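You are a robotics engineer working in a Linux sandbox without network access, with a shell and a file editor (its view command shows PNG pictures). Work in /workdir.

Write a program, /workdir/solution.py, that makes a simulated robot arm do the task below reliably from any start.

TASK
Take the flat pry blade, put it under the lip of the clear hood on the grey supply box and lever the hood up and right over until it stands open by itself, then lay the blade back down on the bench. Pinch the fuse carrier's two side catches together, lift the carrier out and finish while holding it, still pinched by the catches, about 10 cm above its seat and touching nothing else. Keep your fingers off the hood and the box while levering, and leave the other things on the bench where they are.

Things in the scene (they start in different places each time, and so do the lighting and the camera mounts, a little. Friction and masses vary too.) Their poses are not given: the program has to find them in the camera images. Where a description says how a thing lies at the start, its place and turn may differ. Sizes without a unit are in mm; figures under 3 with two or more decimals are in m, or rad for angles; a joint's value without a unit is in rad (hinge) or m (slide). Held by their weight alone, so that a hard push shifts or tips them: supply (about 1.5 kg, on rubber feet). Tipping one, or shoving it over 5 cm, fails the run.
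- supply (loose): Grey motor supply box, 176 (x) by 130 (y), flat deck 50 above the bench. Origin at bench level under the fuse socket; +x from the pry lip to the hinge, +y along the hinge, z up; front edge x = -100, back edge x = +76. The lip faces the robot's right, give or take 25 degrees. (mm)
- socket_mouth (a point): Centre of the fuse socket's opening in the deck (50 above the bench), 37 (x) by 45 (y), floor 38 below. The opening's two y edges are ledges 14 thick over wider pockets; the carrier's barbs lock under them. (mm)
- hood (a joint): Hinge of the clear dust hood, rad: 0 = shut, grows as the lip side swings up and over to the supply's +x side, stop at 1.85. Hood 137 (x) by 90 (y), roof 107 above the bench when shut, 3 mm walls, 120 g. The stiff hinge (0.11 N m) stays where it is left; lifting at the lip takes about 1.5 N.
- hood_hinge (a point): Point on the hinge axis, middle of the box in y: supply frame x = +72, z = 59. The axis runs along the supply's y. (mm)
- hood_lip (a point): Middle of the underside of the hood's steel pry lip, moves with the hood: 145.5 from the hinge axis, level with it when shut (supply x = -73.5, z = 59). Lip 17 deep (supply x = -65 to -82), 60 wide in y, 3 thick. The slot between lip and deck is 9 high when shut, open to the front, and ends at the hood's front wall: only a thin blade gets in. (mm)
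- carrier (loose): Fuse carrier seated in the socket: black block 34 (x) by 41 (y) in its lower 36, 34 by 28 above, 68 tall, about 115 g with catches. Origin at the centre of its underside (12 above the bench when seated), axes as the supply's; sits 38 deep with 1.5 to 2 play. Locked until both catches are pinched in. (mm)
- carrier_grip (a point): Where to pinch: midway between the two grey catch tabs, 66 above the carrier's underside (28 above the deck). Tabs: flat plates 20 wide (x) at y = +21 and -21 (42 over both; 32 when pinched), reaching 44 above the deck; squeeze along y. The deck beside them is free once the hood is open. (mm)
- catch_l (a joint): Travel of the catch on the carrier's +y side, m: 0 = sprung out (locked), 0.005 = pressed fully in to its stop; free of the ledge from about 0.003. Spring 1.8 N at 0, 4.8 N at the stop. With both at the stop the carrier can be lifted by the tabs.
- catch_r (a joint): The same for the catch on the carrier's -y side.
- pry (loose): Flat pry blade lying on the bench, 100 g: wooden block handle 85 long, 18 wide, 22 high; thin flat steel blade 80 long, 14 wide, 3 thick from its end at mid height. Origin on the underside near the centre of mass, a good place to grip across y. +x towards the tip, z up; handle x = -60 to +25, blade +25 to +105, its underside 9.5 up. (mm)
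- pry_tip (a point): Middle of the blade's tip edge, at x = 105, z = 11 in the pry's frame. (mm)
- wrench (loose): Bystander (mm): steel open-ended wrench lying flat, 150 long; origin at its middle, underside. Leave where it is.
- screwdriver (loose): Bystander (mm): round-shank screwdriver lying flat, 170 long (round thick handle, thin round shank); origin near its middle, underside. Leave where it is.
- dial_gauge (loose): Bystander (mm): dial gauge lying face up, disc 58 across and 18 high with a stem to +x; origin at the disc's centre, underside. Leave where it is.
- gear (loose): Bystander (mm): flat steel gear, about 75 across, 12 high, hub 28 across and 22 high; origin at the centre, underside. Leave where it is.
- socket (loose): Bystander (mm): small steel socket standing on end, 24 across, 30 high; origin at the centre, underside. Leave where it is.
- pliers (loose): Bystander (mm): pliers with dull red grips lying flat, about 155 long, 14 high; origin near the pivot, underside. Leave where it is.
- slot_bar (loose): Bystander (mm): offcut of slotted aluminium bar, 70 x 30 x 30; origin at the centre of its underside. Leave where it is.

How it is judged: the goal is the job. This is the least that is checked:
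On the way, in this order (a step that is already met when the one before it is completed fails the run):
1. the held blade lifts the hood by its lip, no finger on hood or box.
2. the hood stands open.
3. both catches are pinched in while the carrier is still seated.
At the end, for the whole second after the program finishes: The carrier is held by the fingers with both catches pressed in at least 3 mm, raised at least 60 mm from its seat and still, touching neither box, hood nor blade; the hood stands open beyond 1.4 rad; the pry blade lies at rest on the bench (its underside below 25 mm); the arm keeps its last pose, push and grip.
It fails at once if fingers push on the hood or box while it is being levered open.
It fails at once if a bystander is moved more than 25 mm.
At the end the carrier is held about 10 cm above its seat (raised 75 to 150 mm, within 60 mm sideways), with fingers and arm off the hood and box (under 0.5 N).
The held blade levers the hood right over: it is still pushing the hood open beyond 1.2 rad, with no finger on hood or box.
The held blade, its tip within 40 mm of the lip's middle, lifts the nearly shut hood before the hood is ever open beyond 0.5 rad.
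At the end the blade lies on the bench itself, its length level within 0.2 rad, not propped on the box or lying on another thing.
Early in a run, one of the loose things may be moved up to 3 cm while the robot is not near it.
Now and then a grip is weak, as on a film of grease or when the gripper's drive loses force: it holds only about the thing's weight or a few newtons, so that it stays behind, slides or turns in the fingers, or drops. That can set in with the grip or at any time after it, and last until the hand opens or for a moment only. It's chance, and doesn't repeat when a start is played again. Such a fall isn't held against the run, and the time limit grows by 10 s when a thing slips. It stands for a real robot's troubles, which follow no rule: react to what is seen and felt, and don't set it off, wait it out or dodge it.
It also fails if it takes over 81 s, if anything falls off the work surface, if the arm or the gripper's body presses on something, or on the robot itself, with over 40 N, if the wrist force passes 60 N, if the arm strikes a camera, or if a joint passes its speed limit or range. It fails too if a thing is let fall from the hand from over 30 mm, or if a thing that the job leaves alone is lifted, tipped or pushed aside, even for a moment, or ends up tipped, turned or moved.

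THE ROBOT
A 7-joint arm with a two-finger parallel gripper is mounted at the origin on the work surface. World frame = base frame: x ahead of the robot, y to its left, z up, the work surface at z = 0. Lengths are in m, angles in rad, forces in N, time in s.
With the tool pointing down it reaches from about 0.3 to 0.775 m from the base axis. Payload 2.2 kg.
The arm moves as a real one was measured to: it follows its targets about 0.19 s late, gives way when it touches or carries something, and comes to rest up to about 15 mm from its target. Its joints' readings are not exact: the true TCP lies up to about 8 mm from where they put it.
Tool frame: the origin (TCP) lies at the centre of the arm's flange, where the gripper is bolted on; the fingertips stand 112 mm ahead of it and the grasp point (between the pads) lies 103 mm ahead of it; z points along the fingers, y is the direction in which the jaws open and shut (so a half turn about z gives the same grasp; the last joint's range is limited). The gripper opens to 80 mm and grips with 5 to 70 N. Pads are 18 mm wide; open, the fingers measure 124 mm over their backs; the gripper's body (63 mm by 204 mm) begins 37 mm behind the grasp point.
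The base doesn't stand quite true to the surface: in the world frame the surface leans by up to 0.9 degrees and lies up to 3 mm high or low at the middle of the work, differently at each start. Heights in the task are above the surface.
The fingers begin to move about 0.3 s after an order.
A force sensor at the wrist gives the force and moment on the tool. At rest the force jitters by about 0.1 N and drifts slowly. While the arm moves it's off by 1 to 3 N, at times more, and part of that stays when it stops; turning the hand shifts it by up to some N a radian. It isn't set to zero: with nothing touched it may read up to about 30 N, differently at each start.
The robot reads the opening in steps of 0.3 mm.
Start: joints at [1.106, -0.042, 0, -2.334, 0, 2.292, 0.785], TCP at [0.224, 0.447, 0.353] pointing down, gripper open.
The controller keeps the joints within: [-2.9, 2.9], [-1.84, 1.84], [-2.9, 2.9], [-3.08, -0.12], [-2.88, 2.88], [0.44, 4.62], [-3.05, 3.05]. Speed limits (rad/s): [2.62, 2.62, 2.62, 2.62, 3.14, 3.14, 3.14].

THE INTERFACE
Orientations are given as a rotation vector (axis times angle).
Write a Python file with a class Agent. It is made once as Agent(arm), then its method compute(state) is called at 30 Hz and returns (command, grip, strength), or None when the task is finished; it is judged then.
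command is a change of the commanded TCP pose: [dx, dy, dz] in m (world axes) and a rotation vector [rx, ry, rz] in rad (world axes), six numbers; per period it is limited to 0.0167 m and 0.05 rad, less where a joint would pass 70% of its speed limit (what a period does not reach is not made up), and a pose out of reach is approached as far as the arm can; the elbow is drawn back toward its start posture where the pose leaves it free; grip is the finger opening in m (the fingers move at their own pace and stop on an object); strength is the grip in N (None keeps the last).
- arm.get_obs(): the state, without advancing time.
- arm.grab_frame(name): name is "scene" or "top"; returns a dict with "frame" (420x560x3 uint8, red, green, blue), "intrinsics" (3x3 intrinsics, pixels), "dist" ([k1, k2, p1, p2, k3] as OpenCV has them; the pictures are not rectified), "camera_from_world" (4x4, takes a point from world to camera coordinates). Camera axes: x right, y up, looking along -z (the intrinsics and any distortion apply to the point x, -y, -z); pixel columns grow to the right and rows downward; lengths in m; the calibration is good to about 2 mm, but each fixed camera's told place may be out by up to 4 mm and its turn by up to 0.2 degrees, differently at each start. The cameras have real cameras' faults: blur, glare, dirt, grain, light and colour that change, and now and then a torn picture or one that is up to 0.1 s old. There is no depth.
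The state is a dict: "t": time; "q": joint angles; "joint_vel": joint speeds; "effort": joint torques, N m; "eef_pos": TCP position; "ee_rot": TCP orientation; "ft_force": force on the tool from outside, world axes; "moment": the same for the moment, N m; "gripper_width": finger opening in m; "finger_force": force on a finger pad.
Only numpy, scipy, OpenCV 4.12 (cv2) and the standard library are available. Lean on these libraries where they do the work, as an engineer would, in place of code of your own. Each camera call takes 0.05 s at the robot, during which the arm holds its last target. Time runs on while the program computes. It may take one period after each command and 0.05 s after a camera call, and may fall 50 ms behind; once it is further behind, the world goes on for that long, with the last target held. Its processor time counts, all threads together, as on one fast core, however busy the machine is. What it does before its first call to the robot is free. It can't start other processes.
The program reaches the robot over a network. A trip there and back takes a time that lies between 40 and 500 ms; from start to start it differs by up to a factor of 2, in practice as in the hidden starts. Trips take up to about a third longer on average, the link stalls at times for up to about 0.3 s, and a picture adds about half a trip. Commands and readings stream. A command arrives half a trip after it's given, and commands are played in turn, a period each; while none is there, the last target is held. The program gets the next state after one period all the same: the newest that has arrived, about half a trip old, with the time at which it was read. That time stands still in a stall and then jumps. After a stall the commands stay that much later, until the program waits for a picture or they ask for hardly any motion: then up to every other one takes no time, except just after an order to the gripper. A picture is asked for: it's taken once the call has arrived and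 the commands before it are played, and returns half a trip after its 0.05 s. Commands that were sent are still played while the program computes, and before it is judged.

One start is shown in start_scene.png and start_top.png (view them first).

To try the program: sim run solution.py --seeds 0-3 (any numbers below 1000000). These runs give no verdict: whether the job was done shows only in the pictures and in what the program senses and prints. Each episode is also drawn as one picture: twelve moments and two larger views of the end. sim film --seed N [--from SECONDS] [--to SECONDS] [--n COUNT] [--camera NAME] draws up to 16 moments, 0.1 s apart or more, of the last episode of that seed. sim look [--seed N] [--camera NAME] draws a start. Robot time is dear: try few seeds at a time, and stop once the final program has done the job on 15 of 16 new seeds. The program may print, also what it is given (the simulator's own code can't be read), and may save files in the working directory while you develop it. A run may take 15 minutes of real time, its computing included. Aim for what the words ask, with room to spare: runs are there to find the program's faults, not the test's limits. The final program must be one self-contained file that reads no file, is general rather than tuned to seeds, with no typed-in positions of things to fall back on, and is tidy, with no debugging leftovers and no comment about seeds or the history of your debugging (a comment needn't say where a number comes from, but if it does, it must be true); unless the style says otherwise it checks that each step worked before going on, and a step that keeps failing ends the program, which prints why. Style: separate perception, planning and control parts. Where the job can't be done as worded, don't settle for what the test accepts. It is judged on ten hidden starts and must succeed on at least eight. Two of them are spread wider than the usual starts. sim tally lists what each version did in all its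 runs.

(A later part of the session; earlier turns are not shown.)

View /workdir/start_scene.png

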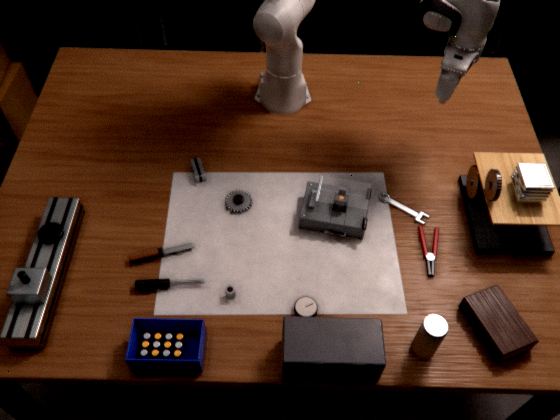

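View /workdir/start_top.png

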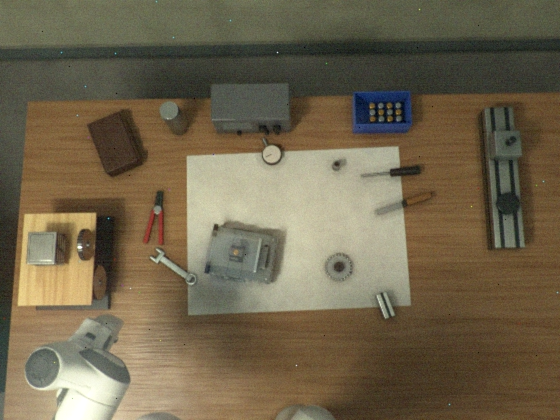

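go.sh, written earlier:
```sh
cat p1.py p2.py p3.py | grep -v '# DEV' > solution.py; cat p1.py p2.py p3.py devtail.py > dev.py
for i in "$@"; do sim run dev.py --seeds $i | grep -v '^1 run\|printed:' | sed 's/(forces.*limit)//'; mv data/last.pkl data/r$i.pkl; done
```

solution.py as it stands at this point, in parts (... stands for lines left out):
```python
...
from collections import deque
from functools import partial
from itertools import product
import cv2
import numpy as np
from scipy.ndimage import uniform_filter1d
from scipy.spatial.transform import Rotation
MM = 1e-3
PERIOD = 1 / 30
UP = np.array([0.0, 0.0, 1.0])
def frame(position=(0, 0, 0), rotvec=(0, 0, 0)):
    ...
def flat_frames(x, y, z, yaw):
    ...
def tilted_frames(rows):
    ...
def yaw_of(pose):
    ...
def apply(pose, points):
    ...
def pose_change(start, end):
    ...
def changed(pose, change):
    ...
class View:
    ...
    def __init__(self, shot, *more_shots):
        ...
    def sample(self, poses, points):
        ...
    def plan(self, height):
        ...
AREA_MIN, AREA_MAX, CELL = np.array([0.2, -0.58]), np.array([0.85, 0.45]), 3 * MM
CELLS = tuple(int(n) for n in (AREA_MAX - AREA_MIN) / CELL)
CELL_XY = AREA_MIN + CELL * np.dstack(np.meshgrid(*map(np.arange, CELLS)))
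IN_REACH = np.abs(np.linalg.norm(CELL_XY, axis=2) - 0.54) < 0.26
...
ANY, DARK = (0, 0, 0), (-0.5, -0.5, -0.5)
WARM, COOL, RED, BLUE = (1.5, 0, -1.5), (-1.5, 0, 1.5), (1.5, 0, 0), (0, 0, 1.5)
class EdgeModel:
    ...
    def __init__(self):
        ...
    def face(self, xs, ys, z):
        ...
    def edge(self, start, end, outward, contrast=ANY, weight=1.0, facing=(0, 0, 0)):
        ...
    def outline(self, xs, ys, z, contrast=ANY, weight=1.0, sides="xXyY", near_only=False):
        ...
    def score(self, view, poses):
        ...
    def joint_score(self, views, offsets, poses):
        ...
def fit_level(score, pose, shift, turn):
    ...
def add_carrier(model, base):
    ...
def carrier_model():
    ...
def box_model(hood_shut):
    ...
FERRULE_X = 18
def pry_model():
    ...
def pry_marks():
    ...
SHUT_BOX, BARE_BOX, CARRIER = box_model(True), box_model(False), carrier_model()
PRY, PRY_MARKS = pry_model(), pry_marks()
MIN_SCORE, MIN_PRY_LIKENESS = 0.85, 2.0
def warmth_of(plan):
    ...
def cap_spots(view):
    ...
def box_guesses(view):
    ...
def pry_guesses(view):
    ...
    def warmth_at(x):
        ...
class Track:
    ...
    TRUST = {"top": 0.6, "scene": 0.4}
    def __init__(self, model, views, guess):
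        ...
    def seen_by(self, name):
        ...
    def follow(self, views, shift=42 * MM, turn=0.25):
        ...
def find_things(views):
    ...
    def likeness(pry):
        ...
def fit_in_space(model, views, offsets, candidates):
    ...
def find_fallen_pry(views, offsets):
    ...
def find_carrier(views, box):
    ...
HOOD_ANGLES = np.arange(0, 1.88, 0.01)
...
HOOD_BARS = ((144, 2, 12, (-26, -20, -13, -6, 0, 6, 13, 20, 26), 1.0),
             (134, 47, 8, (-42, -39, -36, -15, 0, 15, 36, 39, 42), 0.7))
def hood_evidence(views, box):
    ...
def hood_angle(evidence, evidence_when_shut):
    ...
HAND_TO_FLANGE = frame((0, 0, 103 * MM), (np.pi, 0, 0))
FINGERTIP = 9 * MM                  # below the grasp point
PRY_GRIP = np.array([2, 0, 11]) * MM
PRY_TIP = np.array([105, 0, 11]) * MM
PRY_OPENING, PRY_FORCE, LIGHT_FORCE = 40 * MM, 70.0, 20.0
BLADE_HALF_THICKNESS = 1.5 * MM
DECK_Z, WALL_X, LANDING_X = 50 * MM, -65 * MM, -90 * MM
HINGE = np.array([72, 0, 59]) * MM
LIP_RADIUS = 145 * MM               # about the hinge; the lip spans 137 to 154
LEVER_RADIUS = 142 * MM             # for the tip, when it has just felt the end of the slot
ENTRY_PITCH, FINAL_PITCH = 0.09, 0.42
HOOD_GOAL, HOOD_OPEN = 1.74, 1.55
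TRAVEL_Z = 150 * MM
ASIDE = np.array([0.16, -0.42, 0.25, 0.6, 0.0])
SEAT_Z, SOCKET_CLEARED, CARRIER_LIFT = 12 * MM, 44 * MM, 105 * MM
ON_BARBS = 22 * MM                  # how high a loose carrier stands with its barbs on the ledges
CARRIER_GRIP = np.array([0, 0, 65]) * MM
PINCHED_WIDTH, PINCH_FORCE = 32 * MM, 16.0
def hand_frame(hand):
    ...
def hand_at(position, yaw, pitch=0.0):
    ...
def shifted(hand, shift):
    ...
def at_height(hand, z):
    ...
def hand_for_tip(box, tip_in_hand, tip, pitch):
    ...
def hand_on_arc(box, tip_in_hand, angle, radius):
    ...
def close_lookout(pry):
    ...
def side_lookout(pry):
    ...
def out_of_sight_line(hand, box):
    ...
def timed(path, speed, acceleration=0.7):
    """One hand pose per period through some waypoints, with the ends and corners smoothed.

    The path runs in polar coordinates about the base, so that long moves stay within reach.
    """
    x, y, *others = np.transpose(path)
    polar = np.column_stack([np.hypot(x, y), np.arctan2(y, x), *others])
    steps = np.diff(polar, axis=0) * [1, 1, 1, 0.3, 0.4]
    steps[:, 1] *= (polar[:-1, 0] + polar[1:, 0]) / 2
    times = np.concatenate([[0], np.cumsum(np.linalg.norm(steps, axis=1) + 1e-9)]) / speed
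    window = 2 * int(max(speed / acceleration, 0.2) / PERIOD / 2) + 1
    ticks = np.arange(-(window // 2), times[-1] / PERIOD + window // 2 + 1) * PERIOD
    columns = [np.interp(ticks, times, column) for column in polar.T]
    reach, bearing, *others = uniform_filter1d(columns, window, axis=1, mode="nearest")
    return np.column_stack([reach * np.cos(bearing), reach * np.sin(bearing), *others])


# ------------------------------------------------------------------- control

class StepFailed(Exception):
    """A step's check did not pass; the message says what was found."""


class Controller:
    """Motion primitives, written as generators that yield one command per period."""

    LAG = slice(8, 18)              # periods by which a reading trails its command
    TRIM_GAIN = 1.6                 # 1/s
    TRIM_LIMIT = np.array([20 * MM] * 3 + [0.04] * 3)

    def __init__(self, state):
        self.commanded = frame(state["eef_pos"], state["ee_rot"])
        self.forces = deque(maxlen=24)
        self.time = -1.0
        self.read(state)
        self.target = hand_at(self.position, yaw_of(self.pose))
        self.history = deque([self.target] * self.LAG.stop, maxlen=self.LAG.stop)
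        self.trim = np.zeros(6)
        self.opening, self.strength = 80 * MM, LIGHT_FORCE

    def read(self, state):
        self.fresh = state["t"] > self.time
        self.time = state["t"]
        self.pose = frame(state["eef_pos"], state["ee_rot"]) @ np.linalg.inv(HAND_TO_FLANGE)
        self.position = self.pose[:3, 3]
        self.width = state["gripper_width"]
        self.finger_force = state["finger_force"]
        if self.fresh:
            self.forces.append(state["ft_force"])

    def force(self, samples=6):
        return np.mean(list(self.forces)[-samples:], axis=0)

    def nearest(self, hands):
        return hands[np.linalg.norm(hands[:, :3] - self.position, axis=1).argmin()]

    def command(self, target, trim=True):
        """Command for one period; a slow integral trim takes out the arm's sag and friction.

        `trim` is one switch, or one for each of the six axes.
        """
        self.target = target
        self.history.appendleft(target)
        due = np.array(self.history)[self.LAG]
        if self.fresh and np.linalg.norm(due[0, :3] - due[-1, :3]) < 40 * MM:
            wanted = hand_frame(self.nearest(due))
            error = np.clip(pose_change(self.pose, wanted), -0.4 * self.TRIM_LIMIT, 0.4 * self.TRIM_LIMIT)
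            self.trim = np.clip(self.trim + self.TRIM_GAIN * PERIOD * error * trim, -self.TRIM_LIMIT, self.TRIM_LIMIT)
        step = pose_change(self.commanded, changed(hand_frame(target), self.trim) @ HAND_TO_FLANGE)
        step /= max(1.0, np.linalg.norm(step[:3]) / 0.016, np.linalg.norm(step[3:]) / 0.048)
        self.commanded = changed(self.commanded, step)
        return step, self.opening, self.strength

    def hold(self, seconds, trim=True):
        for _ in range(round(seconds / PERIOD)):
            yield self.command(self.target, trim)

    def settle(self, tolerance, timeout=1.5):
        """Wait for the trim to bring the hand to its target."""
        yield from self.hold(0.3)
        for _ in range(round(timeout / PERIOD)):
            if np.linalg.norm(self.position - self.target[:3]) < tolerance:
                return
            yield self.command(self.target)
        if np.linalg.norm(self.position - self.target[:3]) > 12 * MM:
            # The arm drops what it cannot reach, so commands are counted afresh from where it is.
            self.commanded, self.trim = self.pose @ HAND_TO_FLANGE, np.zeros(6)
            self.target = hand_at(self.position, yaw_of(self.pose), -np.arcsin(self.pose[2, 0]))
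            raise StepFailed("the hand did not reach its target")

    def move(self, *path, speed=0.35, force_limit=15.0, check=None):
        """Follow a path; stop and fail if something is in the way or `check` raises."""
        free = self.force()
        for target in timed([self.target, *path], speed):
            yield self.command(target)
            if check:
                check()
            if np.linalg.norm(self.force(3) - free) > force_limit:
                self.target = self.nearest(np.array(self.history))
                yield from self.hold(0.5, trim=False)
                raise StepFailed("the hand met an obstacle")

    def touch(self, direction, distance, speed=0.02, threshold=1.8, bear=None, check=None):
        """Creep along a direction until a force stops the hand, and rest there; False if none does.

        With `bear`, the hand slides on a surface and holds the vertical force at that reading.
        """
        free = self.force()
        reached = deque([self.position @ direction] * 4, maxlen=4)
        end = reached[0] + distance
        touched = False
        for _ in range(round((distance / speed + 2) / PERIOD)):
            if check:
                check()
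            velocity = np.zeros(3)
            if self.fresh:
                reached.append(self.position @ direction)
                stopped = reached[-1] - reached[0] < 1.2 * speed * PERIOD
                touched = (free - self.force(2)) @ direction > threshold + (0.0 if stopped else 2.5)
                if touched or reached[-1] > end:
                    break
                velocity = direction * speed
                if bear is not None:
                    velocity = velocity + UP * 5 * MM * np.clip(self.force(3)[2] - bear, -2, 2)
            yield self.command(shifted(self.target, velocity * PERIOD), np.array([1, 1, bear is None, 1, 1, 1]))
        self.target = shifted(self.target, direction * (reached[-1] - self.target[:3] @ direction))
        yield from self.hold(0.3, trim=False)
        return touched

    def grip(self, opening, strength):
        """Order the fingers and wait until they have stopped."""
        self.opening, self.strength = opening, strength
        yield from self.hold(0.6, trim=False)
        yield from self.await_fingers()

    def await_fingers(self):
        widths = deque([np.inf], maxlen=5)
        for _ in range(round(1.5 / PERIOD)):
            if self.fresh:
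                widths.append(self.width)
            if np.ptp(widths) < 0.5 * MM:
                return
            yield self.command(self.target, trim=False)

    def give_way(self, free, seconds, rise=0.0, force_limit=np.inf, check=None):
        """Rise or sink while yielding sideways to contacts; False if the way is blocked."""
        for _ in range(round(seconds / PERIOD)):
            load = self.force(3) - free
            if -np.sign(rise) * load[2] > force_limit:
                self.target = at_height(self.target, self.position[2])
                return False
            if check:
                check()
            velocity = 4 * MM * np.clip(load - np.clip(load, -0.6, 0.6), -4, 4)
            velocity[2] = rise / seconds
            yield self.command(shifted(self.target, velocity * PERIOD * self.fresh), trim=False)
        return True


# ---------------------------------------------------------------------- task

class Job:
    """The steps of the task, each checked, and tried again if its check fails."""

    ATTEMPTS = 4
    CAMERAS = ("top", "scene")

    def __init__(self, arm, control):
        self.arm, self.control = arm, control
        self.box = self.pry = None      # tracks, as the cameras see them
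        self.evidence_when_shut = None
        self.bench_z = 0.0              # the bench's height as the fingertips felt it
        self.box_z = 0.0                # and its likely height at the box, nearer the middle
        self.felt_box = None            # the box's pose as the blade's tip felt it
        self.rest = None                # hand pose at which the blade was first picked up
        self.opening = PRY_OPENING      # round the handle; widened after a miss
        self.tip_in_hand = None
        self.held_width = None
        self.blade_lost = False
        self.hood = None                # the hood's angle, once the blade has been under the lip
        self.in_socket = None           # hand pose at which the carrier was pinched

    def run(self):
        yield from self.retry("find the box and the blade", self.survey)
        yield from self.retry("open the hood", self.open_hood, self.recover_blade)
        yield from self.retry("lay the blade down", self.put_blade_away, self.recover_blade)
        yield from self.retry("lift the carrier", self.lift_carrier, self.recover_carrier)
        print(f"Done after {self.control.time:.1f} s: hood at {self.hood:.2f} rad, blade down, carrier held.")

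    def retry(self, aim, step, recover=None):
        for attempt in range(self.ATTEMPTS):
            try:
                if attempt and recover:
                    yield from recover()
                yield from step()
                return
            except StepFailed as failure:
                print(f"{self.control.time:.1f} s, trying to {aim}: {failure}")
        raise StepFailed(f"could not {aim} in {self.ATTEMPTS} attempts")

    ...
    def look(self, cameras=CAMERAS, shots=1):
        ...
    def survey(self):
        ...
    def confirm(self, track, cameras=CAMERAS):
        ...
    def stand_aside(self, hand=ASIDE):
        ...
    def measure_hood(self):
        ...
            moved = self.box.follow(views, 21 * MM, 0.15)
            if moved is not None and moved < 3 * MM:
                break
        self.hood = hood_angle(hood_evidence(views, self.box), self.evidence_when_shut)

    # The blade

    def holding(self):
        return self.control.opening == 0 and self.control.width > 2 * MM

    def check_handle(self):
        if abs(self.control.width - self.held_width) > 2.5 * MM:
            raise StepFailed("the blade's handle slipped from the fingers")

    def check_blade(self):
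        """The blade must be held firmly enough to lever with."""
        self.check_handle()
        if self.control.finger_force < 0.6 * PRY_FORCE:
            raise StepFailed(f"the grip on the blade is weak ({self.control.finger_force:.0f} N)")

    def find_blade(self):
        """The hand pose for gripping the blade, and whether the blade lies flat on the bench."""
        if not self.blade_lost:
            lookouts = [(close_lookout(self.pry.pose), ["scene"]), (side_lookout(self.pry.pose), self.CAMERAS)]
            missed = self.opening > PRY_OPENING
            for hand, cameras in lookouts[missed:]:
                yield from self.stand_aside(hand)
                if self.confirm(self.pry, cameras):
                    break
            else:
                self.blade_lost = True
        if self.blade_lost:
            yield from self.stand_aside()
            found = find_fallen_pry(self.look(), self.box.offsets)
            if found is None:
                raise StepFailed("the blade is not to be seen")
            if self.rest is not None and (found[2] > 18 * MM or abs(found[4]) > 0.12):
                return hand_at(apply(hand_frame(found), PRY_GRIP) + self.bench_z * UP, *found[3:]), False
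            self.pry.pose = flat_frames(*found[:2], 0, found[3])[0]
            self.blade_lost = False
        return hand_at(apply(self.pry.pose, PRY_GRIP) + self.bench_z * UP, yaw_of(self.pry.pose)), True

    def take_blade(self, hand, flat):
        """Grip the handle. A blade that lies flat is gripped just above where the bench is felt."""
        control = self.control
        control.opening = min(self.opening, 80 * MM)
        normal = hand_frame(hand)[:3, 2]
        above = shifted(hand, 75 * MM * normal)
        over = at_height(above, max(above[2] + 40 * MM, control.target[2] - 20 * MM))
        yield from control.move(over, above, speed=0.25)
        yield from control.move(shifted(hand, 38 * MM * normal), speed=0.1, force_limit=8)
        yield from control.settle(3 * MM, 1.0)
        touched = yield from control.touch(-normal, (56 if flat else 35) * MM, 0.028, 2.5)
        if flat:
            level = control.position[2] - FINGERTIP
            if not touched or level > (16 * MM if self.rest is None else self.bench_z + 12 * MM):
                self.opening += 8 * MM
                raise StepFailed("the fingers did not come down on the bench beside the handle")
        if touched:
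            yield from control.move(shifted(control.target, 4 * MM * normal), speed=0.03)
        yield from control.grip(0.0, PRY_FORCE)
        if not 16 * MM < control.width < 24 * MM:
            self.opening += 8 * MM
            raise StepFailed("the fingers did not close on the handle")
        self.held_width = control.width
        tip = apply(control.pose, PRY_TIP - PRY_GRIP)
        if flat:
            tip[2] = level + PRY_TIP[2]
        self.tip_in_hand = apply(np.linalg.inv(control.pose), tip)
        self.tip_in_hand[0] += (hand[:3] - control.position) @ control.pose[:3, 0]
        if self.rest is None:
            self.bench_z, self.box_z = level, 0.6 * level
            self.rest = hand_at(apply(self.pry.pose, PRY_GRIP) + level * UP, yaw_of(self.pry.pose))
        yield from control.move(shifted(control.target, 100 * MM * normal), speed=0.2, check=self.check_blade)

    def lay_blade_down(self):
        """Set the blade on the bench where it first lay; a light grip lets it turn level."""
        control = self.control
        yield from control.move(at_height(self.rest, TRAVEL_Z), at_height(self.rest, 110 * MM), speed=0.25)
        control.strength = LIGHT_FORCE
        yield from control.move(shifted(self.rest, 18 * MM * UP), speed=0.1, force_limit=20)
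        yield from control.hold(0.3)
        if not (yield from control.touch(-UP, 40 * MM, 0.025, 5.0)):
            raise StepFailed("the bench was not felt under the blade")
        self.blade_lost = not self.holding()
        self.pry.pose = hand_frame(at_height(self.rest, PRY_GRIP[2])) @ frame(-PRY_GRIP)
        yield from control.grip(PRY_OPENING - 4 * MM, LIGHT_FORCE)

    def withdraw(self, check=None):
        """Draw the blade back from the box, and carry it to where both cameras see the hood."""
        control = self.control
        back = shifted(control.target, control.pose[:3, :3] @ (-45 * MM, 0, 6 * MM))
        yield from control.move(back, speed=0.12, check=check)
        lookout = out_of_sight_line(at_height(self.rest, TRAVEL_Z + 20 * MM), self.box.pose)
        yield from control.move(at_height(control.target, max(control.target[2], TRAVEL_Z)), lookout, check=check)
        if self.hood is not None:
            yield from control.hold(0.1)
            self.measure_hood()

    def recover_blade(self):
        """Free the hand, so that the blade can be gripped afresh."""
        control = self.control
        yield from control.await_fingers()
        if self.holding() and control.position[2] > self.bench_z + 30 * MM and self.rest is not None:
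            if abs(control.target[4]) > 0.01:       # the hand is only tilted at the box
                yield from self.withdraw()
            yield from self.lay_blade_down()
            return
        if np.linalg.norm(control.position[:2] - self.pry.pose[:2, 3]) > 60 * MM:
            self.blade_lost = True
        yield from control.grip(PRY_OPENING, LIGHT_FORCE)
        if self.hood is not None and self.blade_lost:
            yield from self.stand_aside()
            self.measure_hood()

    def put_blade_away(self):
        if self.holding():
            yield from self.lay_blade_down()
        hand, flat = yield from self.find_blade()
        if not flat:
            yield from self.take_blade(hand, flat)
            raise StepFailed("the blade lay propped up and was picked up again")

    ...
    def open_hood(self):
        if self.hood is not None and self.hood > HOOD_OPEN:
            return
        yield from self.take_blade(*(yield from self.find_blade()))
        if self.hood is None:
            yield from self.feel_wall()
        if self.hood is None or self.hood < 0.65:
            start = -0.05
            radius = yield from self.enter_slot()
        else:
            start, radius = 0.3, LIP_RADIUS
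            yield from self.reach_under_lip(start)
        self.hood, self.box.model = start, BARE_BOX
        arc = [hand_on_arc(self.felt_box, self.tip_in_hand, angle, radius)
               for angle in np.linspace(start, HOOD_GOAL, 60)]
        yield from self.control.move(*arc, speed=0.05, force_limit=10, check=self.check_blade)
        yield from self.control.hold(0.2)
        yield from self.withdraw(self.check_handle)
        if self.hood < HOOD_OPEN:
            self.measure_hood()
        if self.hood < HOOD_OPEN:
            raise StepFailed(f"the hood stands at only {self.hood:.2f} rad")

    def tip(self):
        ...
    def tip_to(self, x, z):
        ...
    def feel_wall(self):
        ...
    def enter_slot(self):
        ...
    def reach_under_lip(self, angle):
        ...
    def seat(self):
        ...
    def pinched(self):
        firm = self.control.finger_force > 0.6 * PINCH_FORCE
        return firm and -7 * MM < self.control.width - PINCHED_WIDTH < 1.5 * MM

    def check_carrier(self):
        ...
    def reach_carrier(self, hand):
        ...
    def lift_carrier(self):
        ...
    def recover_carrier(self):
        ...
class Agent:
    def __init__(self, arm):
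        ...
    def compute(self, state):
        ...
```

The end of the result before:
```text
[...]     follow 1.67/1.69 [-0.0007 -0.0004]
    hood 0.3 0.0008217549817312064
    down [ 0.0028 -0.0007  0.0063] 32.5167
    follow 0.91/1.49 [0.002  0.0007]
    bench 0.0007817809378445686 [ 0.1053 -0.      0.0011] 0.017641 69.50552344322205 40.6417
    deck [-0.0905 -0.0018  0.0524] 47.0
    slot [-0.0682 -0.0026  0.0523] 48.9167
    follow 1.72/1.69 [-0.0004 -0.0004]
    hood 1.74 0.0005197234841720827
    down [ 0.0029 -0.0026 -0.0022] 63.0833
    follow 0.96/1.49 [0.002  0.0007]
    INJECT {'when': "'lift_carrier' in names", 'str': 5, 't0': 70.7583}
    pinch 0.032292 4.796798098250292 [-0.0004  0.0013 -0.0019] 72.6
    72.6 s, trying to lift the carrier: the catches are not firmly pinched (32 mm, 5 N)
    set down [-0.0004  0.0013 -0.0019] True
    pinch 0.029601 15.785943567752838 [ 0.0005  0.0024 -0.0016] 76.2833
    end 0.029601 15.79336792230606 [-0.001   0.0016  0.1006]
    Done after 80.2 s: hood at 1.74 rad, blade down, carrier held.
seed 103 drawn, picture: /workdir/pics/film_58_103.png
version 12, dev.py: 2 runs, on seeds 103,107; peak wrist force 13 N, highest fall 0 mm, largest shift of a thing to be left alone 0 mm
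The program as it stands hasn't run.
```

```bash
cd /workdir; python3 - <<'E'
def rep(a,b):
    global s
    assert a in s,a
    s=s.replace(a,b)
s=open('p3.py').read()
rep("ATTEMPTS = 4","ATTEMPTS = 6")
a=s.index("    def take_blade");b=s.index("    def withdraw")
s=s[:a]+'''    def take_blade(self, hand, flat):
        control = self.control
        control.opening = min(self.opening, 80 * MM)
        normal = hand_frame(hand)[:3, 2]
        above = shifted(hand, 70 * MM * normal)
        yield from control.move(at_height(above, max(above[2], control.target[2] - 30 * MM)), above, speed=0.25)
        yield from control.move(shifted(hand, 36 * MM * normal), speed=0.1, force_limit=8)
        yield from control.settle(3 * MM, 1.0)
        yield from self.grip_blade(hand, flat)

    def grip_blade(self, hand, flat):
        """Grip and lift the handle. If it lies flat, the height comes from feeling for the bench."""
        control = self.control
        normal = hand_frame(hand)[:3, 2]
        depth = (control.position - hand[:3]) @ normal + (18 * MM if flat else -3 * MM)
        touched = yield from control.touch(-normal, depth, 0.028, 2.5)
        level = control.position[2] - FINGERTIP
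        if flat and not (touched and level < (17 * MM if self.rest is None else self.bench_z + 12 * MM)):
            self.opening += 8 * MM
            raise StepFailed("the fingers did not come down on the bench beside the handle")
        if touched:
            yield from control.move(shifted(control.target, 4 * MM * normal), speed=0.03)
        yield from control.grip(0.0, PRY_FORCE)
        if not 16 * MM < control.width < 24 * MM:
            self.opening += 8 * MM
            raise StepFailed("the fingers did not close on the handle")
        self.held_width = control.width
        tip = apply(control.pose, PRY_TIP - PRY_GRIP)
        if flat:
            tip[2] = level + PRY_TIP[2]
        self.tip_in_hand = apply(np.linalg.inv(control.pose), tip)
        self.tip_in_hand[0] += (hand[:3] - control.position) @ control.pose[:3, 0]
        if self.rest is None:
            self.bench_z, self.box_z, self.rest = level, 0.6 * level, shifted(hand, level * UP)
        print('bench', self.bench_z, self.tip_in_hand, control.width, control.finger_force, control.time)  # DEV
        yield from control.move(shifted(control.target, 100 * MM * normal), speed=0.2, check=self.check_blade)

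    def lay_blade_down(self):
        """Set the blade on the bench where it first lay; a light grip lets it turn level."""
        control = self.control
        if np.linalg.norm(control.position[:2] - self.rest[:2]) > 25 * MM:
            yield from control.move(at_height(control.target, max(control.target[2], TRAVEL_Z)),
                                    at_height(self.rest, TRAVEL_Z), at_height(self.rest, 110 * MM), speed=0.25)
        if control.target[2] > self.rest[2] + 18 * MM:
            yield from control.move(shifted(self.rest, 18 * MM * UP), speed=0.1, force_limit=25)
        control.strength = LIGHT_FORCE
        yield from control.hold(0.3)
        if not (yield from control.touch(-UP, 35 * MM, 0.025, 5.0)):
            raise StepFailed("the bench was not felt under the blade")
        print('down', control.position - self.rest[:3], control.time)  # DEV
        self.blade_lost = not self.holding()
        self.pry.pose = hand_frame(at_height(self.rest, PRY_GRIP[2])) @ frame(-PRY_GRIP)
        yield from self.release_blade()

    def release_blade(self):
        self.held_width = None
        yield from self.control.grip(PRY_OPENING, LIGHT_FORCE)

'''+s[b:]
a=s.index("    def recover_blade");b=s.index("    def put_blade_away")
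s=s[:a]+'''    def recover_blade(self):
        """Free the hand, so that the blade can be gripped afresh."""
        control = self.control
        yield from control.hold(0.4, trim=False)
        if self.held_width is not None and self.holding():
            only_weak = not self.firm() and abs(control.width - self.held_width) < 1.5 * MM
            if np.linalg.norm(control.position[:2] - self.pry.pose[:2, 3]) > 25 * MM and control.target[4] > 0.01:
                yield from self.withdraw()      # the hand is tilted only at the box
            yield from self.lay_blade_down()
            self.regrip = only_weak and self.hood is None and not self.blade_lost
            return
        if np.linalg.norm(control.position[:2] - self.pry.pose[:2, 3]) > 60 * MM:
            self.blade_lost = True
        yield from self.release_blade()
        if self.hood is not None and self.blade_lost:
            yield from self.stand_aside()
            self.measure_hood()

'''+s[b:]
rep('''            if np.linalg.norm(control.position[:2] - self.pry.pose[:2, 3]) > 25 * MM and control.target[4] > 0.01:
                yield from self.withdraw()      # the hand is tilted only at the box''','''            if control.target[4] > 0.9 * ENTRY_PITCH:       # the hand is tilted so only at the box
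                yield from self.withdraw()''')
rep('''        yield from self.take_blade(*(yield from self.find_blade()))
''','''        if self.regrip:
            self.regrip = False
            yield from self.control.move(shifted(self.control.target, 8 * MM * UP), speed=0.04)
            yield from self.control.hold(0.5)
            yield from self.grip_blade(self.rest, flat=True)
        else:
            hand, flat = yield from self.find_blade()
            yield from self.take_blade(hand, flat)
''')
rep("        self.blade_lost = False\n        self.hood","        self.blade_lost = False         # it fell, and has to be searched for\n        self.regrip = False             # it lies between the open fingers\n        self.hood")
rep("        self.held_width = None\n        self.blade_lost","        self.held_width = None          # of the fingers, while they carry the blade\n        self.blade_lost")
rep("    def check_handle",'''    def firm(self):
        return self.control.finger_force > 0.6 * self.control.strength

    def check_handle''')
rep("self.control.finger_force < 0.6 * PRY_FORCE","not self.firm()")
rep("        firm = self.control.finger_force > 0.6 * PINCH_FORCE\n        return firm and","        return self.firm() and")
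# grip state belongs to the controller
a=s.index("    def holding");b=s.index("    def check_handle");blk=s[a:b];s=s[:a]+s[b:]
rep("    def nearest(",blk.replace("self.control.","self.")+"    def nearest(")
s=s.replace("self.holding()","self.control.holding()").replace("self.firm()","self.control.firm()")
open('p3.py','w').write(s)
E
echo "[dict(when=\"'grip_blade' in names and z>.02\",str=25),dict(when=\"'lift_carrier' in names and z>.14\",str=6)]" > faults.txt; sh go.sh 110
echo "[dict(when=\"names[-2:]==['open_hood','move'] and z>.10\",open=.024,dur=.5)]" > faults.txt; sh go.sh 111; sim tally | tail -2; sed -n '/- planning/,$p' solution.py
```

```text
seed 110: ran (68.18 s, 0.91 s of it while the program computed)
  peaks : {'wrist_N': 8.07, 'joint_speed': 0.34}
    follow 0.57/0.95 [0.0004 0.0004]
    bench 0.00511172337884034 [ 0.1043 -0.      0.001 ] 0.017641 69.36378103651805 9.8917
    INJECT {'when': "'grip_blade' in names and z>.02", 'str': 25, 't0': 10.4}
    10.5 s, trying to open the hood: the grip on the blade is weak (25 N)
    down [ 0.0028 -0.0011 -0.0004] 13.8333
    bench 0.00511172337884034 [ 0.1027 -0.      0.0001] 0.017641 69.52078342437744 18.0667
    follow 1.97/1.82 [-0.0004  0.0004]
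    wall [-0.0584 -0.0014  0.081 ] 24.1
    deck [-0.09   -0.0016  0.0545] 26.8833
    slot [-0.0639 -0.0018  0.0515] 29.1917
    follow 1.86/1.82 [ 0.     -0.0007]
    hood 1.79 0.0007350000000000134
    down [ 0.0023 -0.0001  0.0001] 42.8083
    follow 0.50/0.95 [-0.003  -0.0007]
    follow 0.52/0.95 [-0.003  -0.0007]
    pinch 0.030797 14.910026060571298 [0.0052 0.0003 0.0022] 52.0
    INJECT {'when': "'lift_carrier' in names and z>.14", 'str': 6, 't0': 54.4667}
    54.6 s, trying to lift the carrier: the catches are not firmly pinched (33 mm, 5 N)
    set down [0.0059 0.     0.0059] True
    pinch 0.029601 15.681981735033332 [ 0.0082  0.0006 -0.0006] 62.825
    end 0.029601 15.679587426984654 [ 0.005  -0.0006  0.1013]
    Done after 66.8 s: hood at 1.79 rad, blade down, carrier held.
seed 110 drawn, picture: /workdir/pics/film_59_110.png
seed 111: ran (80.73 s, 2.25 s of it while the program computed)
  peaks : {'wrist_N': 10.29, 'joint_speed': 0.34}
    follow 0.57/1.49 [-0.0277  0.012 ]
    follow 0.60/1.49 [-0.0277  0.0116]
    follow 0.58/1.49 [-0.0277  0.012 ]
    follow 1.16/1.49 [-0.0266  0.0124]
    follow 1.11/1.49 [ 0.    -0.001]
    bench 0.008111342682394863 [ 0.1049 -0.      0.0014] 0.017641 69.95275139808655 12.9083
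    follow 2.34/2.16 [-0.0004 -0.0004]
    wall [-0.0646  0.0005  0.0819] 19.1333
    deck [-0.0902 -0.0012  0.0534] 22.6667
    slot [-0.0652 -0.0019  0.0519] 24.8
    INJECT {'when': "names[-2:]==['open_hood','move'] and z>.10", 'open': 0.024, 'dur': 0.5, 't0': 26.225}
    26.6 s, trying to open the hood: the grip on the blade is weak (0 N)
    follow 1.94/2.16 [-0.0004  0.0004]
    hood 0.32 0.0005197234841720876
    down [ 0.0012 -0.0005 -0.0016] 33.0083
    fallen [ 0.6127 -0.1629  0.021   1.4961 -0.3   ]
    bench 0.008111342682394863 [0.105 0.    0.   ] 0.017641 69.96446371078491 44.2417
    deck [-0.0897  0.0004  0.0582] 48.7417
    slot [-0.0686 -0.0025  0.0535] 50.4083
    follow 2.20/2.16 [ 0.0023 -0.0003]
    hood 1.69 0.0023388097934633058
    down [ 0.0023 -0.0011  0.0078] 63.4667
    follow 0.51/1.49 [-0.0026 -0.003 ]
    follow 0.53/1.49 [-0.0026 -0.003 ]
    follow 0.53/1.49 [-0.003  -0.0048]
    follow 1.21/1.49 [-0.002  -0.0047]
    follow 1.21/1.49 [0. 0.]
    pinch 0.029003 15.530957000300987 [ 0.0028  0.0009 -0.0003] 75.3917
    end 0.029003 15.662892974942224 [-0.0011  0.0005  0.1039]
    Done after 79.3 s: hood at 1.69 rad, blade down, carrier held.
seed 111 drawn, picture: /workdir/pics/film_60_111.png
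version 13, dev.py: 2 runs, on seeds 110-111; peak wrist force 10 N, highest fall 41 mm, largest shift of a thing to be left alone 0 mm
The program as it stands hasn't run.
# ------------------------------------------------------------------ planning
# A hand pose is (x, y, z, yaw, pitch) of the grasp point. At zero pitch the fingers point down;
# the hand's x axis runs along a held blade, and the jaws move along its y axis.

HAND_TO_FLANGE = frame((0, 0, 103 * MM), (np.pi, 0, 0))
FINGERTIP = 9 * MM                  # below the grasp point
PRY_GRIP = np.array([2, 0, 11]) * MM
PRY_TIP = np.array([105, 0, 11]) * MM
PRY_OPENING, PRY_FORCE, LIGHT_FORCE = 40 * MM, 70.0, 20.0
BLADE_HALF_THICKNESS = 1.5 * MM
DECK_Z, WALL_X, LANDING_X = 50 * MM, -65 * MM, -90 * MM
HINGE = np.array([72, 0, 59]) * MM
LIP_RADIUS = 145 * MM               # about the hinge; the lip spans 137 to 154
LEVER_RADIUS = 142 * MM             # for the tip, when it has just felt the end of the slot
ENTRY_PITCH, FINAL_PITCH = 0.09, 0.42
HOOD_GOAL, HOOD_OPEN = 1.74, 1.55
TRAVEL_Z = 150 * MM
ASIDE = np.array([0.16, -0.42, 0.25, 0.6, 0.0])
SEAT_Z, SOCKET_CLEARED, CARRIER_LIFT = 12 * MM, 44 * MM, 105 * MM
ON_BARBS = 22 * MM                  # how high a loose carrier stands with its barbs on the ledges
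CARRIER_GRIP = np.array([0, 0, 65]) * MM
PINCHED_WIDTH, PINCH_FORCE = 32 * MM, 16.0


def hand_frame(hand):
    return frame(hand[:3], (0, 0, hand[3])) @ frame(rotvec=(0, hand[4], 0))


def hand_at(position, yaw, pitch=0.0):
    """Hand pose, with the yaw unwound so that the last joint stays within half a turn of zero."""
    neutral = np.arctan2(position[1], position[0]) + np.pi / 4
    return np.array([*position, neutral + (yaw - neutral + np.pi) % (2 * np.pi) - np.pi, pitch])


def shifted(hand, shift):
    return hand + np.array([*shift, 0, 0])


def at_height(hand, z):
    return shifted(hand, UP * (z - hand[2]))


def hand_for_tip(box, tip_in_hand, tip, pitch):
    """Hand pose that puts the blade's tip at a point of the box's frame, aimed at the hinge."""
    turn = hand_frame([0, 0, 0, yaw_of(box), pitch])
    return hand_at(apply(box, tip) - apply(turn, tip_in_hand), yaw_of(box), pitch)


def hand_on_arc(box, tip_in_hand, angle, radius):
    """Hand pose with the tip under the lip at a hood angle.

    The blade tilts as the hood rises, which keeps the fingers well outside the hood's sweep. The
    arc tightens towards the top, where the arm tends to run wide.
    """
    radius = np.interp(angle, (0.9, 1.3), (radius, LEVER_RADIUS - 1 * MM))
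    tip = HINGE + radius * np.array([-np.cos(angle), 0, np.sin(angle)])
    return hand_for_tip(box, tip_in_hand, tip, np.interp(angle, (0, HOOD_GOAL), (ENTRY_PITCH, FINAL_PITCH)))


def close_lookout(pry):
    """Hand pose just above the blade that leaves it in sight of the scene camera."""
    return hand_at(pry[:3, 3] + (-50 * MM, 0, 135 * MM), yaw_of(pry))


def side_lookout(pry):
    """Hand pose to the right of the blade that leaves it in sight of both cameras."""
    reach = np.clip(np.linalg.norm(pry[:2, 3]) - 0.1, 0.42, 0.55)
    bearing = np.arctan2(pry[1, 3], pry[0, 3]) - 0.42
    return hand_at((reach * np.cos(bearing), reach * np.sin(bearing), TRAVEL_Z), yaw_of(pry))


def out_of_sight_line(hand, box):
    """The hand swung to the right about the base until the arm leaves the box in sight from above."""
    swing = min(0.0, np.arctan2(box[1, 3], box[0, 3]) - 0.55 - np.arctan2(hand[1], hand[0]))
    return hand_at(apply(frame(rotvec=swing * UP), hand[:3]), hand[3])


def timed(path, speed, acceleration=0.7):
    """One hand pose per period through some waypoints, with the ends and corners smoothed.

    The path runs in polar coordinates about the base, so that long moves stay within reach.
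    """
    x, y, *others = np.transpose(path)
    polar = np.column_stack([np.hypot(x, y), np.arctan2(y, x), *others])
    steps = np.diff(polar, axis=0) * [1, 1, 1, 0.3, 0.4]
    steps[:, 1] *= (polar[:-1, 0] + polar[1:, 0]) / 2
    times = np.concatenate([[0], np.cumsum(np.linalg.norm(steps, axis=1) + 1e-9)]) / speed
    window = 2 * int(max(speed / acceleration, 0.2) / PERIOD / 2) + 1
    ticks = np.arange(-(window // 2), times[-1] / PERIOD + window // 2 + 1) * PERIOD
    columns = [np.interp(ticks, times, column) for column in polar.T]
    reach, bearing, *others = uniform_filter1d(columns, window, axis=1, mode="nearest")
    return np.column_stack([reach * np.cos(bearing), reach * np.sin(bearing), *others])


# ------------------------------------------------------------------- control

class StepFailed(Exception):
    """A step's check did not pass; the message says what was found."""


class Controller:
    """Motion primitives, written as generators that yield one command per period."""

    LAG = slice(8, 18)              # periods by which a reading trails its command
    TRIM_GAIN = 1.6                 # 1/s
    TRIM_LIMIT = np.array([20 * MM] * 3 + [0.04] * 3)

    def __init__(self, state):
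        self.commanded = frame(state["eef_pos"], state["ee_rot"])
        self.forces = deque(maxlen=24)
        self.time = -1.0
        self.read(state)
        self.target = hand_at(self.position, yaw_of(self.pose))
        self.history = deque([self.target] * self.LAG.stop, maxlen=self.LAG.stop)
        self.trim = np.zeros(6)
        self.opening, self.strength = 80 * MM, LIGHT_FORCE

    def read(self, state):
        self.fresh = state["t"] > self.time
        self.time = state["t"]
        self.pose = frame(state["eef_pos"], state["ee_rot"]) @ np.linalg.inv(HAND_TO_FLANGE)
        self.position = self.pose[:3, 3]
        self.width = state["gripper_width"]
        self.finger_force = state["finger_force"]
        if self.fresh:
            self.forces.append(state["ft_force"])

    def force(self, samples=6):
        return np.mean(list(self.forces)[-samples:], axis=0)

    def holding(self):
        return self.opening == 0 and self.width > 2 * MM

    def firm(self):
        return self.finger_force > 0.6 * self.strength

    def nearest(self, hands):
        return hands[np.linalg.norm(hands[:, :3] - self.position, axis=1).argmin()]

    def command(self, target, trim=True):
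        """Command for one period; a slow integral trim takes out the arm's sag and friction.

        `trim` is one switch, or one for each of the six axes.
        """
        self.target = target
        self.history.appendleft(target)
        due = np.array(self.history)[self.LAG]
        if self.fresh and np.linalg.norm(due[0, :3] - due[-1, :3]) < 40 * MM:
            wanted = hand_frame(self.nearest(due))
            error = np.clip(pose_change(self.pose, wanted), -0.4 * self.TRIM_LIMIT, 0.4 * self.TRIM_LIMIT)
            self.trim = np.clip(self.trim + self.TRIM_GAIN * PERIOD * error * trim, -self.TRIM_LIMIT, self.TRIM_LIMIT)
        step = pose_change(self.commanded, changed(hand_frame(target), self.trim) @ HAND_TO_FLANGE)
        step /= max(1.0, np.linalg.norm(step[:3]) / 0.016, np.linalg.norm(step[3:]) / 0.048)
        self.commanded = changed(self.commanded, step)
        return step, self.opening, self.strength

    def hold(self, seconds, trim=True):
        for _ in range(round(seconds / PERIOD)):
            yield self.command(self.target, trim)

    def settle(self, tolerance, timeout=1.5):
        """Wait for the trim to bring the hand to its target."""
        yield from self.hold(0.3)
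        for _ in range(round(timeout / PERIOD)):
            if np.linalg.norm(self.position - self.target[:3]) < tolerance:
                return
            yield self.command(self.target)
        if np.linalg.norm(self.position - self.target[:3]) > 12 * MM:
            # The arm drops what it cannot reach, so commands are counted afresh from where it is.
            self.commanded, self.trim = self.pose @ HAND_TO_FLANGE, np.zeros(6)
            self.target = hand_at(self.position, yaw_of(self.pose), -np.arcsin(self.pose[2, 0]))
            raise StepFailed("the hand did not reach its target")

    def move(self, *path, speed=0.35, force_limit=15.0, check=None):
        """Follow a path; stop and fail if something is in the way or `check` raises."""
        free = self.force()
        for target in timed([self.target, *path], speed):
            yield self.command(target)
            if check:
                check()
            if np.linalg.norm(self.force(3) - free) > force_limit:
                self.target = self.nearest(np.array(self.history))
                yield from self.hold(0.5, trim=False)
                raise StepFailed("the hand met an obstacle")

    def touch(self, direction, distance, speed=0.02, threshold=1.8, bear=None, check=None):
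        """Creep along a direction until a force stops the hand, and rest there; False if none does.

        With `bear`, the hand slides on a surface and holds the vertical force at that reading.
        """
        free = self.force()
        reached = deque([self.position @ direction] * 4, maxlen=4)
        end = reached[0] + distance
        touched = False
        for _ in range(round((distance / speed + 2) / PERIOD)):
            if check:
                check()
            velocity = np.zeros(3)
            if self.fresh:
                reached.append(self.position @ direction)
                stopped = reached[-1] - reached[0] < 1.2 * speed * PERIOD
                touched = (free - self.force(2)) @ direction > threshold + (0.0 if stopped else 2.5)
                if touched or reached[-1] > end:
                    break
                velocity = direction * speed
                if bear is not None:
                    velocity = velocity + UP * 5 * MM * np.clip(self.force(3)[2] - bear, -2, 2)
            yield self.command(shifted(self.target, velocity * PERIOD), np.array([1, 1, bear is None, 1, 1, 1]))
        self.target = shifted(self.target, direction * (reached[-1] - self.target[:3] @ direction))
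        yield from self.hold(0.3, trim=False)
        return touched

    def grip(self, opening, strength):
        """Order the fingers and wait until they have stopped."""
        self.opening, self.strength = opening, strength
        yield from self.hold(0.6, trim=False)
        yield from self.await_fingers()

    def await_fingers(self):
        widths = deque([np.inf], maxlen=5)
        for _ in range(round(1.5 / PERIOD)):
            if self.fresh:
                widths.append(self.width)
            if np.ptp(widths) < 0.5 * MM:
                return
            yield self.command(self.target, trim=False)

    def give_way(self, free, seconds, rise=0.0, force_limit=np.inf, check=None):
        """Rise or sink while yielding sideways to contacts; False if the way is blocked."""
        for _ in range(round(seconds / PERIOD)):
            load = self.force(3) - free
            if -np.sign(rise) * load[2] > force_limit:
                self.target = at_height(self.target, self.position[2])
                return False
            if check:
                check()
            velocity = 4 * MM * np.clip(load - np.clip(load, -0.6, 0.6), -4, 4)
            velocity[2] = rise / seconds
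            yield self.command(shifted(self.target, velocity * PERIOD * self.fresh), trim=False)
        return True


# ---------------------------------------------------------------------- task

class Job:
    """The steps of the task, each checked, and tried again if its check fails."""

    ATTEMPTS = 6
    CAMERAS = ("top", "scene")

    def __init__(self, arm, control):
        self.arm, self.control = arm, control
        self.box = self.pry = None      # tracks, as the cameras see them
        self.evidence_when_shut = None
        self.bench_z = 0.0              # the bench's height as the fingertips felt it
        self.box_z = 0.0                # and its likely height at the box, nearer the middle
        self.felt_box = None            # the box's pose as the blade's tip felt it
< truncated lines 318-400 >
...."""
        if not self.blade_lost:
            lookouts = [(close_lookout(self.pry.pose), ["scene"]), (side_lookout(self.pry.pose), self.CAMERAS)]
            missed = self.opening > PRY_OPENING
            for hand, cameras in lookouts[missed:]:
                yield from self.stand_aside(hand)
                if self.confirm(self.pry, cameras):
                    break
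            else:
                self.blade_lost = True
        if self.blade_lost:
            yield from self.stand_aside()
            found = find_fallen_pry(self.look(), self.box.offsets)
            if found is None:
                raise StepFailed("the blade is not to be seen")
            if self.rest is not None and (found[2] > 18 * MM or abs(found[4]) > 0.12):
                return hand_at(apply(hand_frame(found), PRY_GRIP) + self.bench_z * UP, *found[3:]), False
            self.pry.pose = flat_frames(*found[:2], 0, found[3])[0]
            self.blade_lost = False
        return hand_at(apply(self.pry.pose, PRY_GRIP) + self.bench_z * UP, yaw_of(self.pry.pose)), True

    def take_blade(self, hand, flat):
        control = self.control
        control.opening = min(self.opening, 80 * MM)
        normal = hand_frame(hand)[:3, 2]
        above = shifted(hand, 70 * MM * normal)
        yield from control.move(at_height(above, max(above[2], control.target[2] - 30 * MM)), above, speed=0.25)
        yield from control.move(shifted(hand, 36 * MM * normal), speed=0.1, force_limit=8)
        yield from control.settle(3 * MM, 1.0)
        yield from self.grip_blade(hand, flat)

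    def grip_blade(self, hand, flat):
        """Grip and lift the handle. If it lies flat, the height comes from feeling for the bench."""
        control = self.control
        normal = hand_frame(hand)[:3, 2]
        depth = (control.position - hand[:3]) @ normal + (18 * MM if flat else -3 * MM)
        touched = yield from control.touch(-normal, depth, 0.028, 2.5)
        level = control.position[2] - FINGERTIP
        if flat and not (touched and level < (17 * MM if self.rest is None else self.bench_z + 12 * MM)):
            self.opening += 8 * MM
            raise StepFailed("the fingers did not come down on the bench beside the handle")
        if touched:
            yield from control.move(shifted(control.target, 4 * MM * normal), speed=0.03)
        yield from control.grip(0.0, PRY_FORCE)
        if not 16 * MM < control.width < 24 * MM:
            self.opening += 8 * MM
            raise StepFailed("the fingers did not close on the handle")
        self.held_width = control.width
        tip = apply(control.pose, PRY_TIP - PRY_GRIP)
        if flat:
            tip[2] = level + PRY_TIP[2]
        self.tip_in_hand = apply(np.linalg.inv(control.pose), tip)
        self.tip_in_hand[0] += (hand[:3] - control.position) @ control.pose[:3, 0]
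        if self.rest is None:
            self.bench_z, self.box_z, self.rest = level, 0.6 * level, shifted(hand, level * UP)
        yield from control.move(shifted(control.target, 100 * MM * normal), speed=0.2, check=self.check_blade)

    def lay_blade_down(self):
        """Set the blade on the bench where it first lay; a light grip lets it turn level."""
        control = self.control
        if np.linalg.norm(control.position[:2] - self.rest[:2]) > 25 * MM:
            yield from control.move(at_height(control.target, max(control.target[2], TRAVEL_Z)),
                                    at_height(self.rest, TRAVEL_Z), at_height(self.rest, 110 * MM), speed=0.25)
        if control.target[2] > self.rest[2] + 18 * MM:
            yield from control.move(shifted(self.rest, 18 * MM * UP), speed=0.1, force_limit=25)
        control.strength = LIGHT_FORCE
        yield from control.hold(0.3)
        if not (yield from control.touch(-UP, 35 * MM, 0.025, 5.0)):
            raise StepFailed("the bench was not felt under the blade")
        self.blade_lost = not self.control.holding()
        self.pry.pose = hand_frame(at_height(self.rest, PRY_GRIP[2])) @ frame(-PRY_GRIP)
        yield from self.release_blade()

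    def release_blade(self):
        self.held_width = None
        yield from self.control.grip(PRY_OPENING, LIGHT_FORCE)

    def withdraw(self, check=None):
        """Draw the blade back from the box, and carry it to where both cameras see the hood."""
        control = self.control
        back = shifted(control.target, control.pose[:3, :3] @ (-45 * MM, 0, 6 * MM))
        yield from control.move(back, speed=0.12, check=check)
        lookout = out_of_sight_line(at_height(self.rest, TRAVEL_Z + 20 * MM), self.box.pose)
        yield from control.move(at_height(control.target, max(control.target[2], TRAVEL_Z)), lookout, check=check)
        if self.hood is not None:
            yield from control.hold(0.1)
            self.measure_hood()

    def recover_blade(self):
        """Free the hand, so that the blade can be gripped afresh."""
        control = self.control
        yield from control.hold(0.4, trim=False)
        if self.held_width is not None and self.control.holding():
            only_weak = not self.control.firm() and abs(control.width - self.held_width) < 1.5 * MM
            if control.target[4] > 0.9 * ENTRY_PITCH:       # the hand is tilted so only at the box
                yield from self.withdraw()
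            yield from self.lay_blade_down()
            self.regrip = only_weak and self.hood is None and not self.blade_lost
            return
        if np.linalg.norm(control.position[:2] - self.pry.pose[:2, 3]) > 60 * MM:
            self.blade_lost = True
        yield from self.release_blade()
        if self.hood is not None and self.blade_lost:
            yield from self.stand_aside()
            self.measure_hood()

    def put_blade_away(self):
        if self.control.holding():
            yield from self.lay_blade_down()
        hand, flat = yield from self.find_blade()
        if not flat:
            yield from self.take_blade(hand, flat)
            raise StepFailed("the blade lay propped up and was picked up again")

    # The hood

    def open_hood(self):
        if self.hood is not None and self.hood > HOOD_OPEN:
            return
        if self.regrip:
            self.regrip = False
            yield from self.control.move(shifted(self.control.target, 8 * MM * UP), speed=0.04)
            yield from self.control.hold(0.5)
            yield from self.grip_blade(self.rest, flat=True)
        else:
            hand, flat = yield from self.find_blade()
            yield from self.take_blade(hand, flat)
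        if self.hood is None:
            yield from self.feel_wall()
        if self.hood is None or self.hood < 0.65:
            start = -0.05
            radius = yield from self.enter_slot()
        else:
            start, radius = 0.3, LIP_RADIUS
            yield from self.reach_under_lip(start)
        self.hood, self.box.model = start, BARE_BOX
        arc = [hand_on_arc(self.felt_box, self.tip_in_hand, angle, radius)
               for angle in np.linspace(start, HOOD_GOAL, 60)]
        yield from self.control.move(*arc, speed=0.05, force_limit=10, check=self.check_blade)
        yield from self.control.hold(0.2)
        yield from self.withdraw(self.check_handle)
        if self.hood < HOOD_OPEN:
            self.measure_hood()
        if self.hood < HOOD_OPEN:
            raise StepFailed(f"the hood stands at only {self.hood:.2f} rad")

    def tip(self):
        """The blade's tip in the frame of the felt box."""
        return apply(np.linalg.inv(self.felt_box) @ self.control.pose, self.tip_in_hand)

    def tip_to(self, x, z):
        return hand_for_tip(self.felt_box, self.tip_in_hand, (x, 0, z), ENTRY_PITCH)

    def feel_wall(self):
        """Touch the hood's front wall above the lip, to learn how far ahead of the tip the box is."""
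        control = self.control
        self.felt_box = frame(self.box_z * UP) @ self.box.pose
        yield from control.move(self.tip_to(-135 * MM, 105 * MM), speed=0.3, check=self.check_blade)
        if not self.confirm(self.box, ["scene"]):
            raise StepFailed("the box is not where it was")
        self.felt_box = frame(self.box_z * UP) @ self.box.pose
        yield from control.move(self.tip_to(-105 * MM, 82 * MM), self.tip_to(-86 * MM, 82 * MM),
                                speed=0.08, force_limit=6, check=self.check_blade)
        yield from control.settle(4 * MM)
        touched = yield from control.touch(self.felt_box[:3, 0], 42 * MM, check=self.check_blade)
        error = self.tip()[0] - WALL_X
        if not touched or abs(error) > 20 * MM:
            raise StepFailed("the blade did not meet the hood's front wall")
        self.felt_box = self.felt_box @ frame((error, 0, 0))

    def enter_slot(self):
        """Land the tip on the deck and slide it under the lip; the radius to lever at."""
        control = self.control
        if self.hood is not None:
            yield from control.move(self.tip_to(-115 * MM, 100 * MM), speed=0.3, check=self.check_blade)
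        yield from control.move(self.tip_to(LANDING_X, 76 * MM), speed=0.07, check=self.check_blade)
        yield from control.settle(3 * MM)
        free = control.force()
        touched = yield from control.touch(-UP, self.tip()[2] - DECK_Z + 7 * MM, threshold=1.5,
                                           check=self.check_blade)
        error = self.tip()[2] - BLADE_HALF_THICKNESS - DECK_Z
        if not touched or error > 14 * MM:
            self.box_z -= 0.0 if touched else 3 * MM
            raise StepFailed("the blade did not meet the deck")
        self.felt_box = self.felt_box @ frame((0, 0, error))

        shut = self.hood is None        # only a shut hood's wall is sure to stop the tip
        end = WALL_X + 7 * MM if shut else HINGE[0] - LIP_RADIUS - 2 * MM
        touched = yield from control.touch(self.felt_box[:3, 0], end - self.tip()[0], threshold=2.5,
                                           bear=free[2] + 1.2, check=self.check_blade)
        error = self.tip()[0] - WALL_X
        if not touched and not shut:
            return LIP_RADIUS
        if not touched or abs(error) > 7 * MM:
            raise StepFailed("the blade did not slide to the end of the slot")
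        self.felt_box = self.felt_box @ frame((np.clip(error, -2 * MM, None), 0, 0))
        return LEVER_RADIUS

    def reach_under_lip(self, angle):
        """Bring the tip into the gap under a hood that stands part open."""
        for radius, speed in ((LIP_RADIUS + 55 * MM, 0.3), (LIP_RADIUS, 0.1)):
            hand = hand_on_arc(self.felt_box, self.tip_in_hand, angle, radius)
            yield from self.control.move(hand, speed=speed, check=self.check_blade)
        yield from self.control.hold(0.3)

    # The carrier

    def seat(self):
        """Hand pose for pinching the seated carrier."""
        return hand_at((*self.box.pose[:2, 3], self.felt_box[2, 3] + SEAT_Z + CARRIER_GRIP[2]), yaw_of(self.box.pose))

    def pinched(self):
        return self.control.firm() and -7 * MM < self.control.width - PINCHED_WIDTH < 1.5 * MM

    def check_carrier(self):
        if not self.pinched():
            raise StepFailed(f"the catches are not firmly pinched ({self.control.width / MM:.0f} mm, "
                             f"{self.control.finger_force:.0f} N)")

    def reach_carrier(self, hand):
        control = self.control
        control.opening = 76 * MM
        normal = hand_frame(hand)[:3, 2]
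        above = shifted(hand, 75 * MM * normal)
        yield from control.move(at_height(control.target, max(control.target[2], above[2])), above,
                                shifted(hand, 42 * MM * normal), speed=0.3)
        yield from control.settle(4 * MM)
        yield from control.move(hand, speed=0.05, force_limit=5)
        yield from control.settle(3 * MM, 0.6)

    def lift_carrier(self):
        control, seat = self.control, self.seat()
        if self.in_socket is None:
            yield from self.reach_carrier(seat)
        if not self.control.holding():
            free = control.force()
            control.opening, control.strength = 0.0, PINCH_FORCE
            yield from control.give_way(free, 1.7)
            yield from control.await_fingers()
            self.in_socket = np.array([*control.position, *control.target[3:]])
            rise = max(seat[2] + SOCKET_CLEARED + 10 * MM - control.position[2], 10 * MM)
            if not (yield from control.give_way(free, rise / 0.028, rise, 8.0, self.check_carrier)):
                raise StepFailed("the carrier is stuck in its socket")
        yield from control.move(at_height(self.in_socket, seat[2] + CARRIER_LIFT), speed=0.08, check=self.check_carrier)
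        yield from control.hold(0.3)
        yield from control.hold(0.8, trim=False)
        self.check_carrier()
        if abs(control.position[2] - seat[2] - CARRIER_LIFT) > 15 * MM:
            raise StepFailed("the hand did not reach its final height")

    def recover_carrier(self):
        """Set a poorly held carrier back down, and bring the open fingers round it again."""
        control, seat = self.control, self.seat()
        yield from control.await_fingers()
        if self.control.holding() and control.position[2] > seat[2] + SOCKET_CLEARED:
            if self.pinched():
                return
            yield from control.move(at_height(self.in_socket, seat[2] + SOCKET_CLEARED + 15 * MM), speed=0.06)
            yield from control.settle(1.5 * MM)
        depth = control.target[2] - seat[2] + 5 * MM
        if self.control.holding() and depth > 10 * MM:
            yield from control.give_way(control.force(), depth / 0.028, -depth, 4.0)
        between_fingers = self.control.holding()
        yield from control.grip(52 * MM, PINCH_FORCE)
        if between_fingers:
            lower = max(min(control.position[2], seat[2] + ON_BARBS), seat[2])
            yield from control.move(at_height(self.in_socket, lower), speed=0.04, force_limit=6)
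            yield from control.settle(3 * MM)
            return
        yield from self.stand_aside(out_of_sight_line(at_height(seat, 200 * MM), self.box.pose))
        found = find_carrier(self.look(), self.box)
        if found is None:
            raise StepFailed("the carrier does not stand upright at its socket")
        hand = hand_at(apply(hand_frame(found), CARRIER_GRIP) + self.felt_box[2, 3] * UP, found[3])
        if found[2] < DECK_Z - 8 * MM:      # the socket keeps it square to the box
            hand[3] = seat[3]
        yield from self.reach_carrier(hand)
        self.in_socket = hand


class Agent:
    def __init__(self, arm):
        cv2.setNumThreads(1)
        self.control = Controller(arm.get_obs())
        self.steps = Job(arm, self.control).run()

    def compute(self, state):
        self.control.read(state)
        try:
            return next(self.steps, None)
        except StepFailed as failure:
            print(f"Stopped: {failure}")
            return None
```

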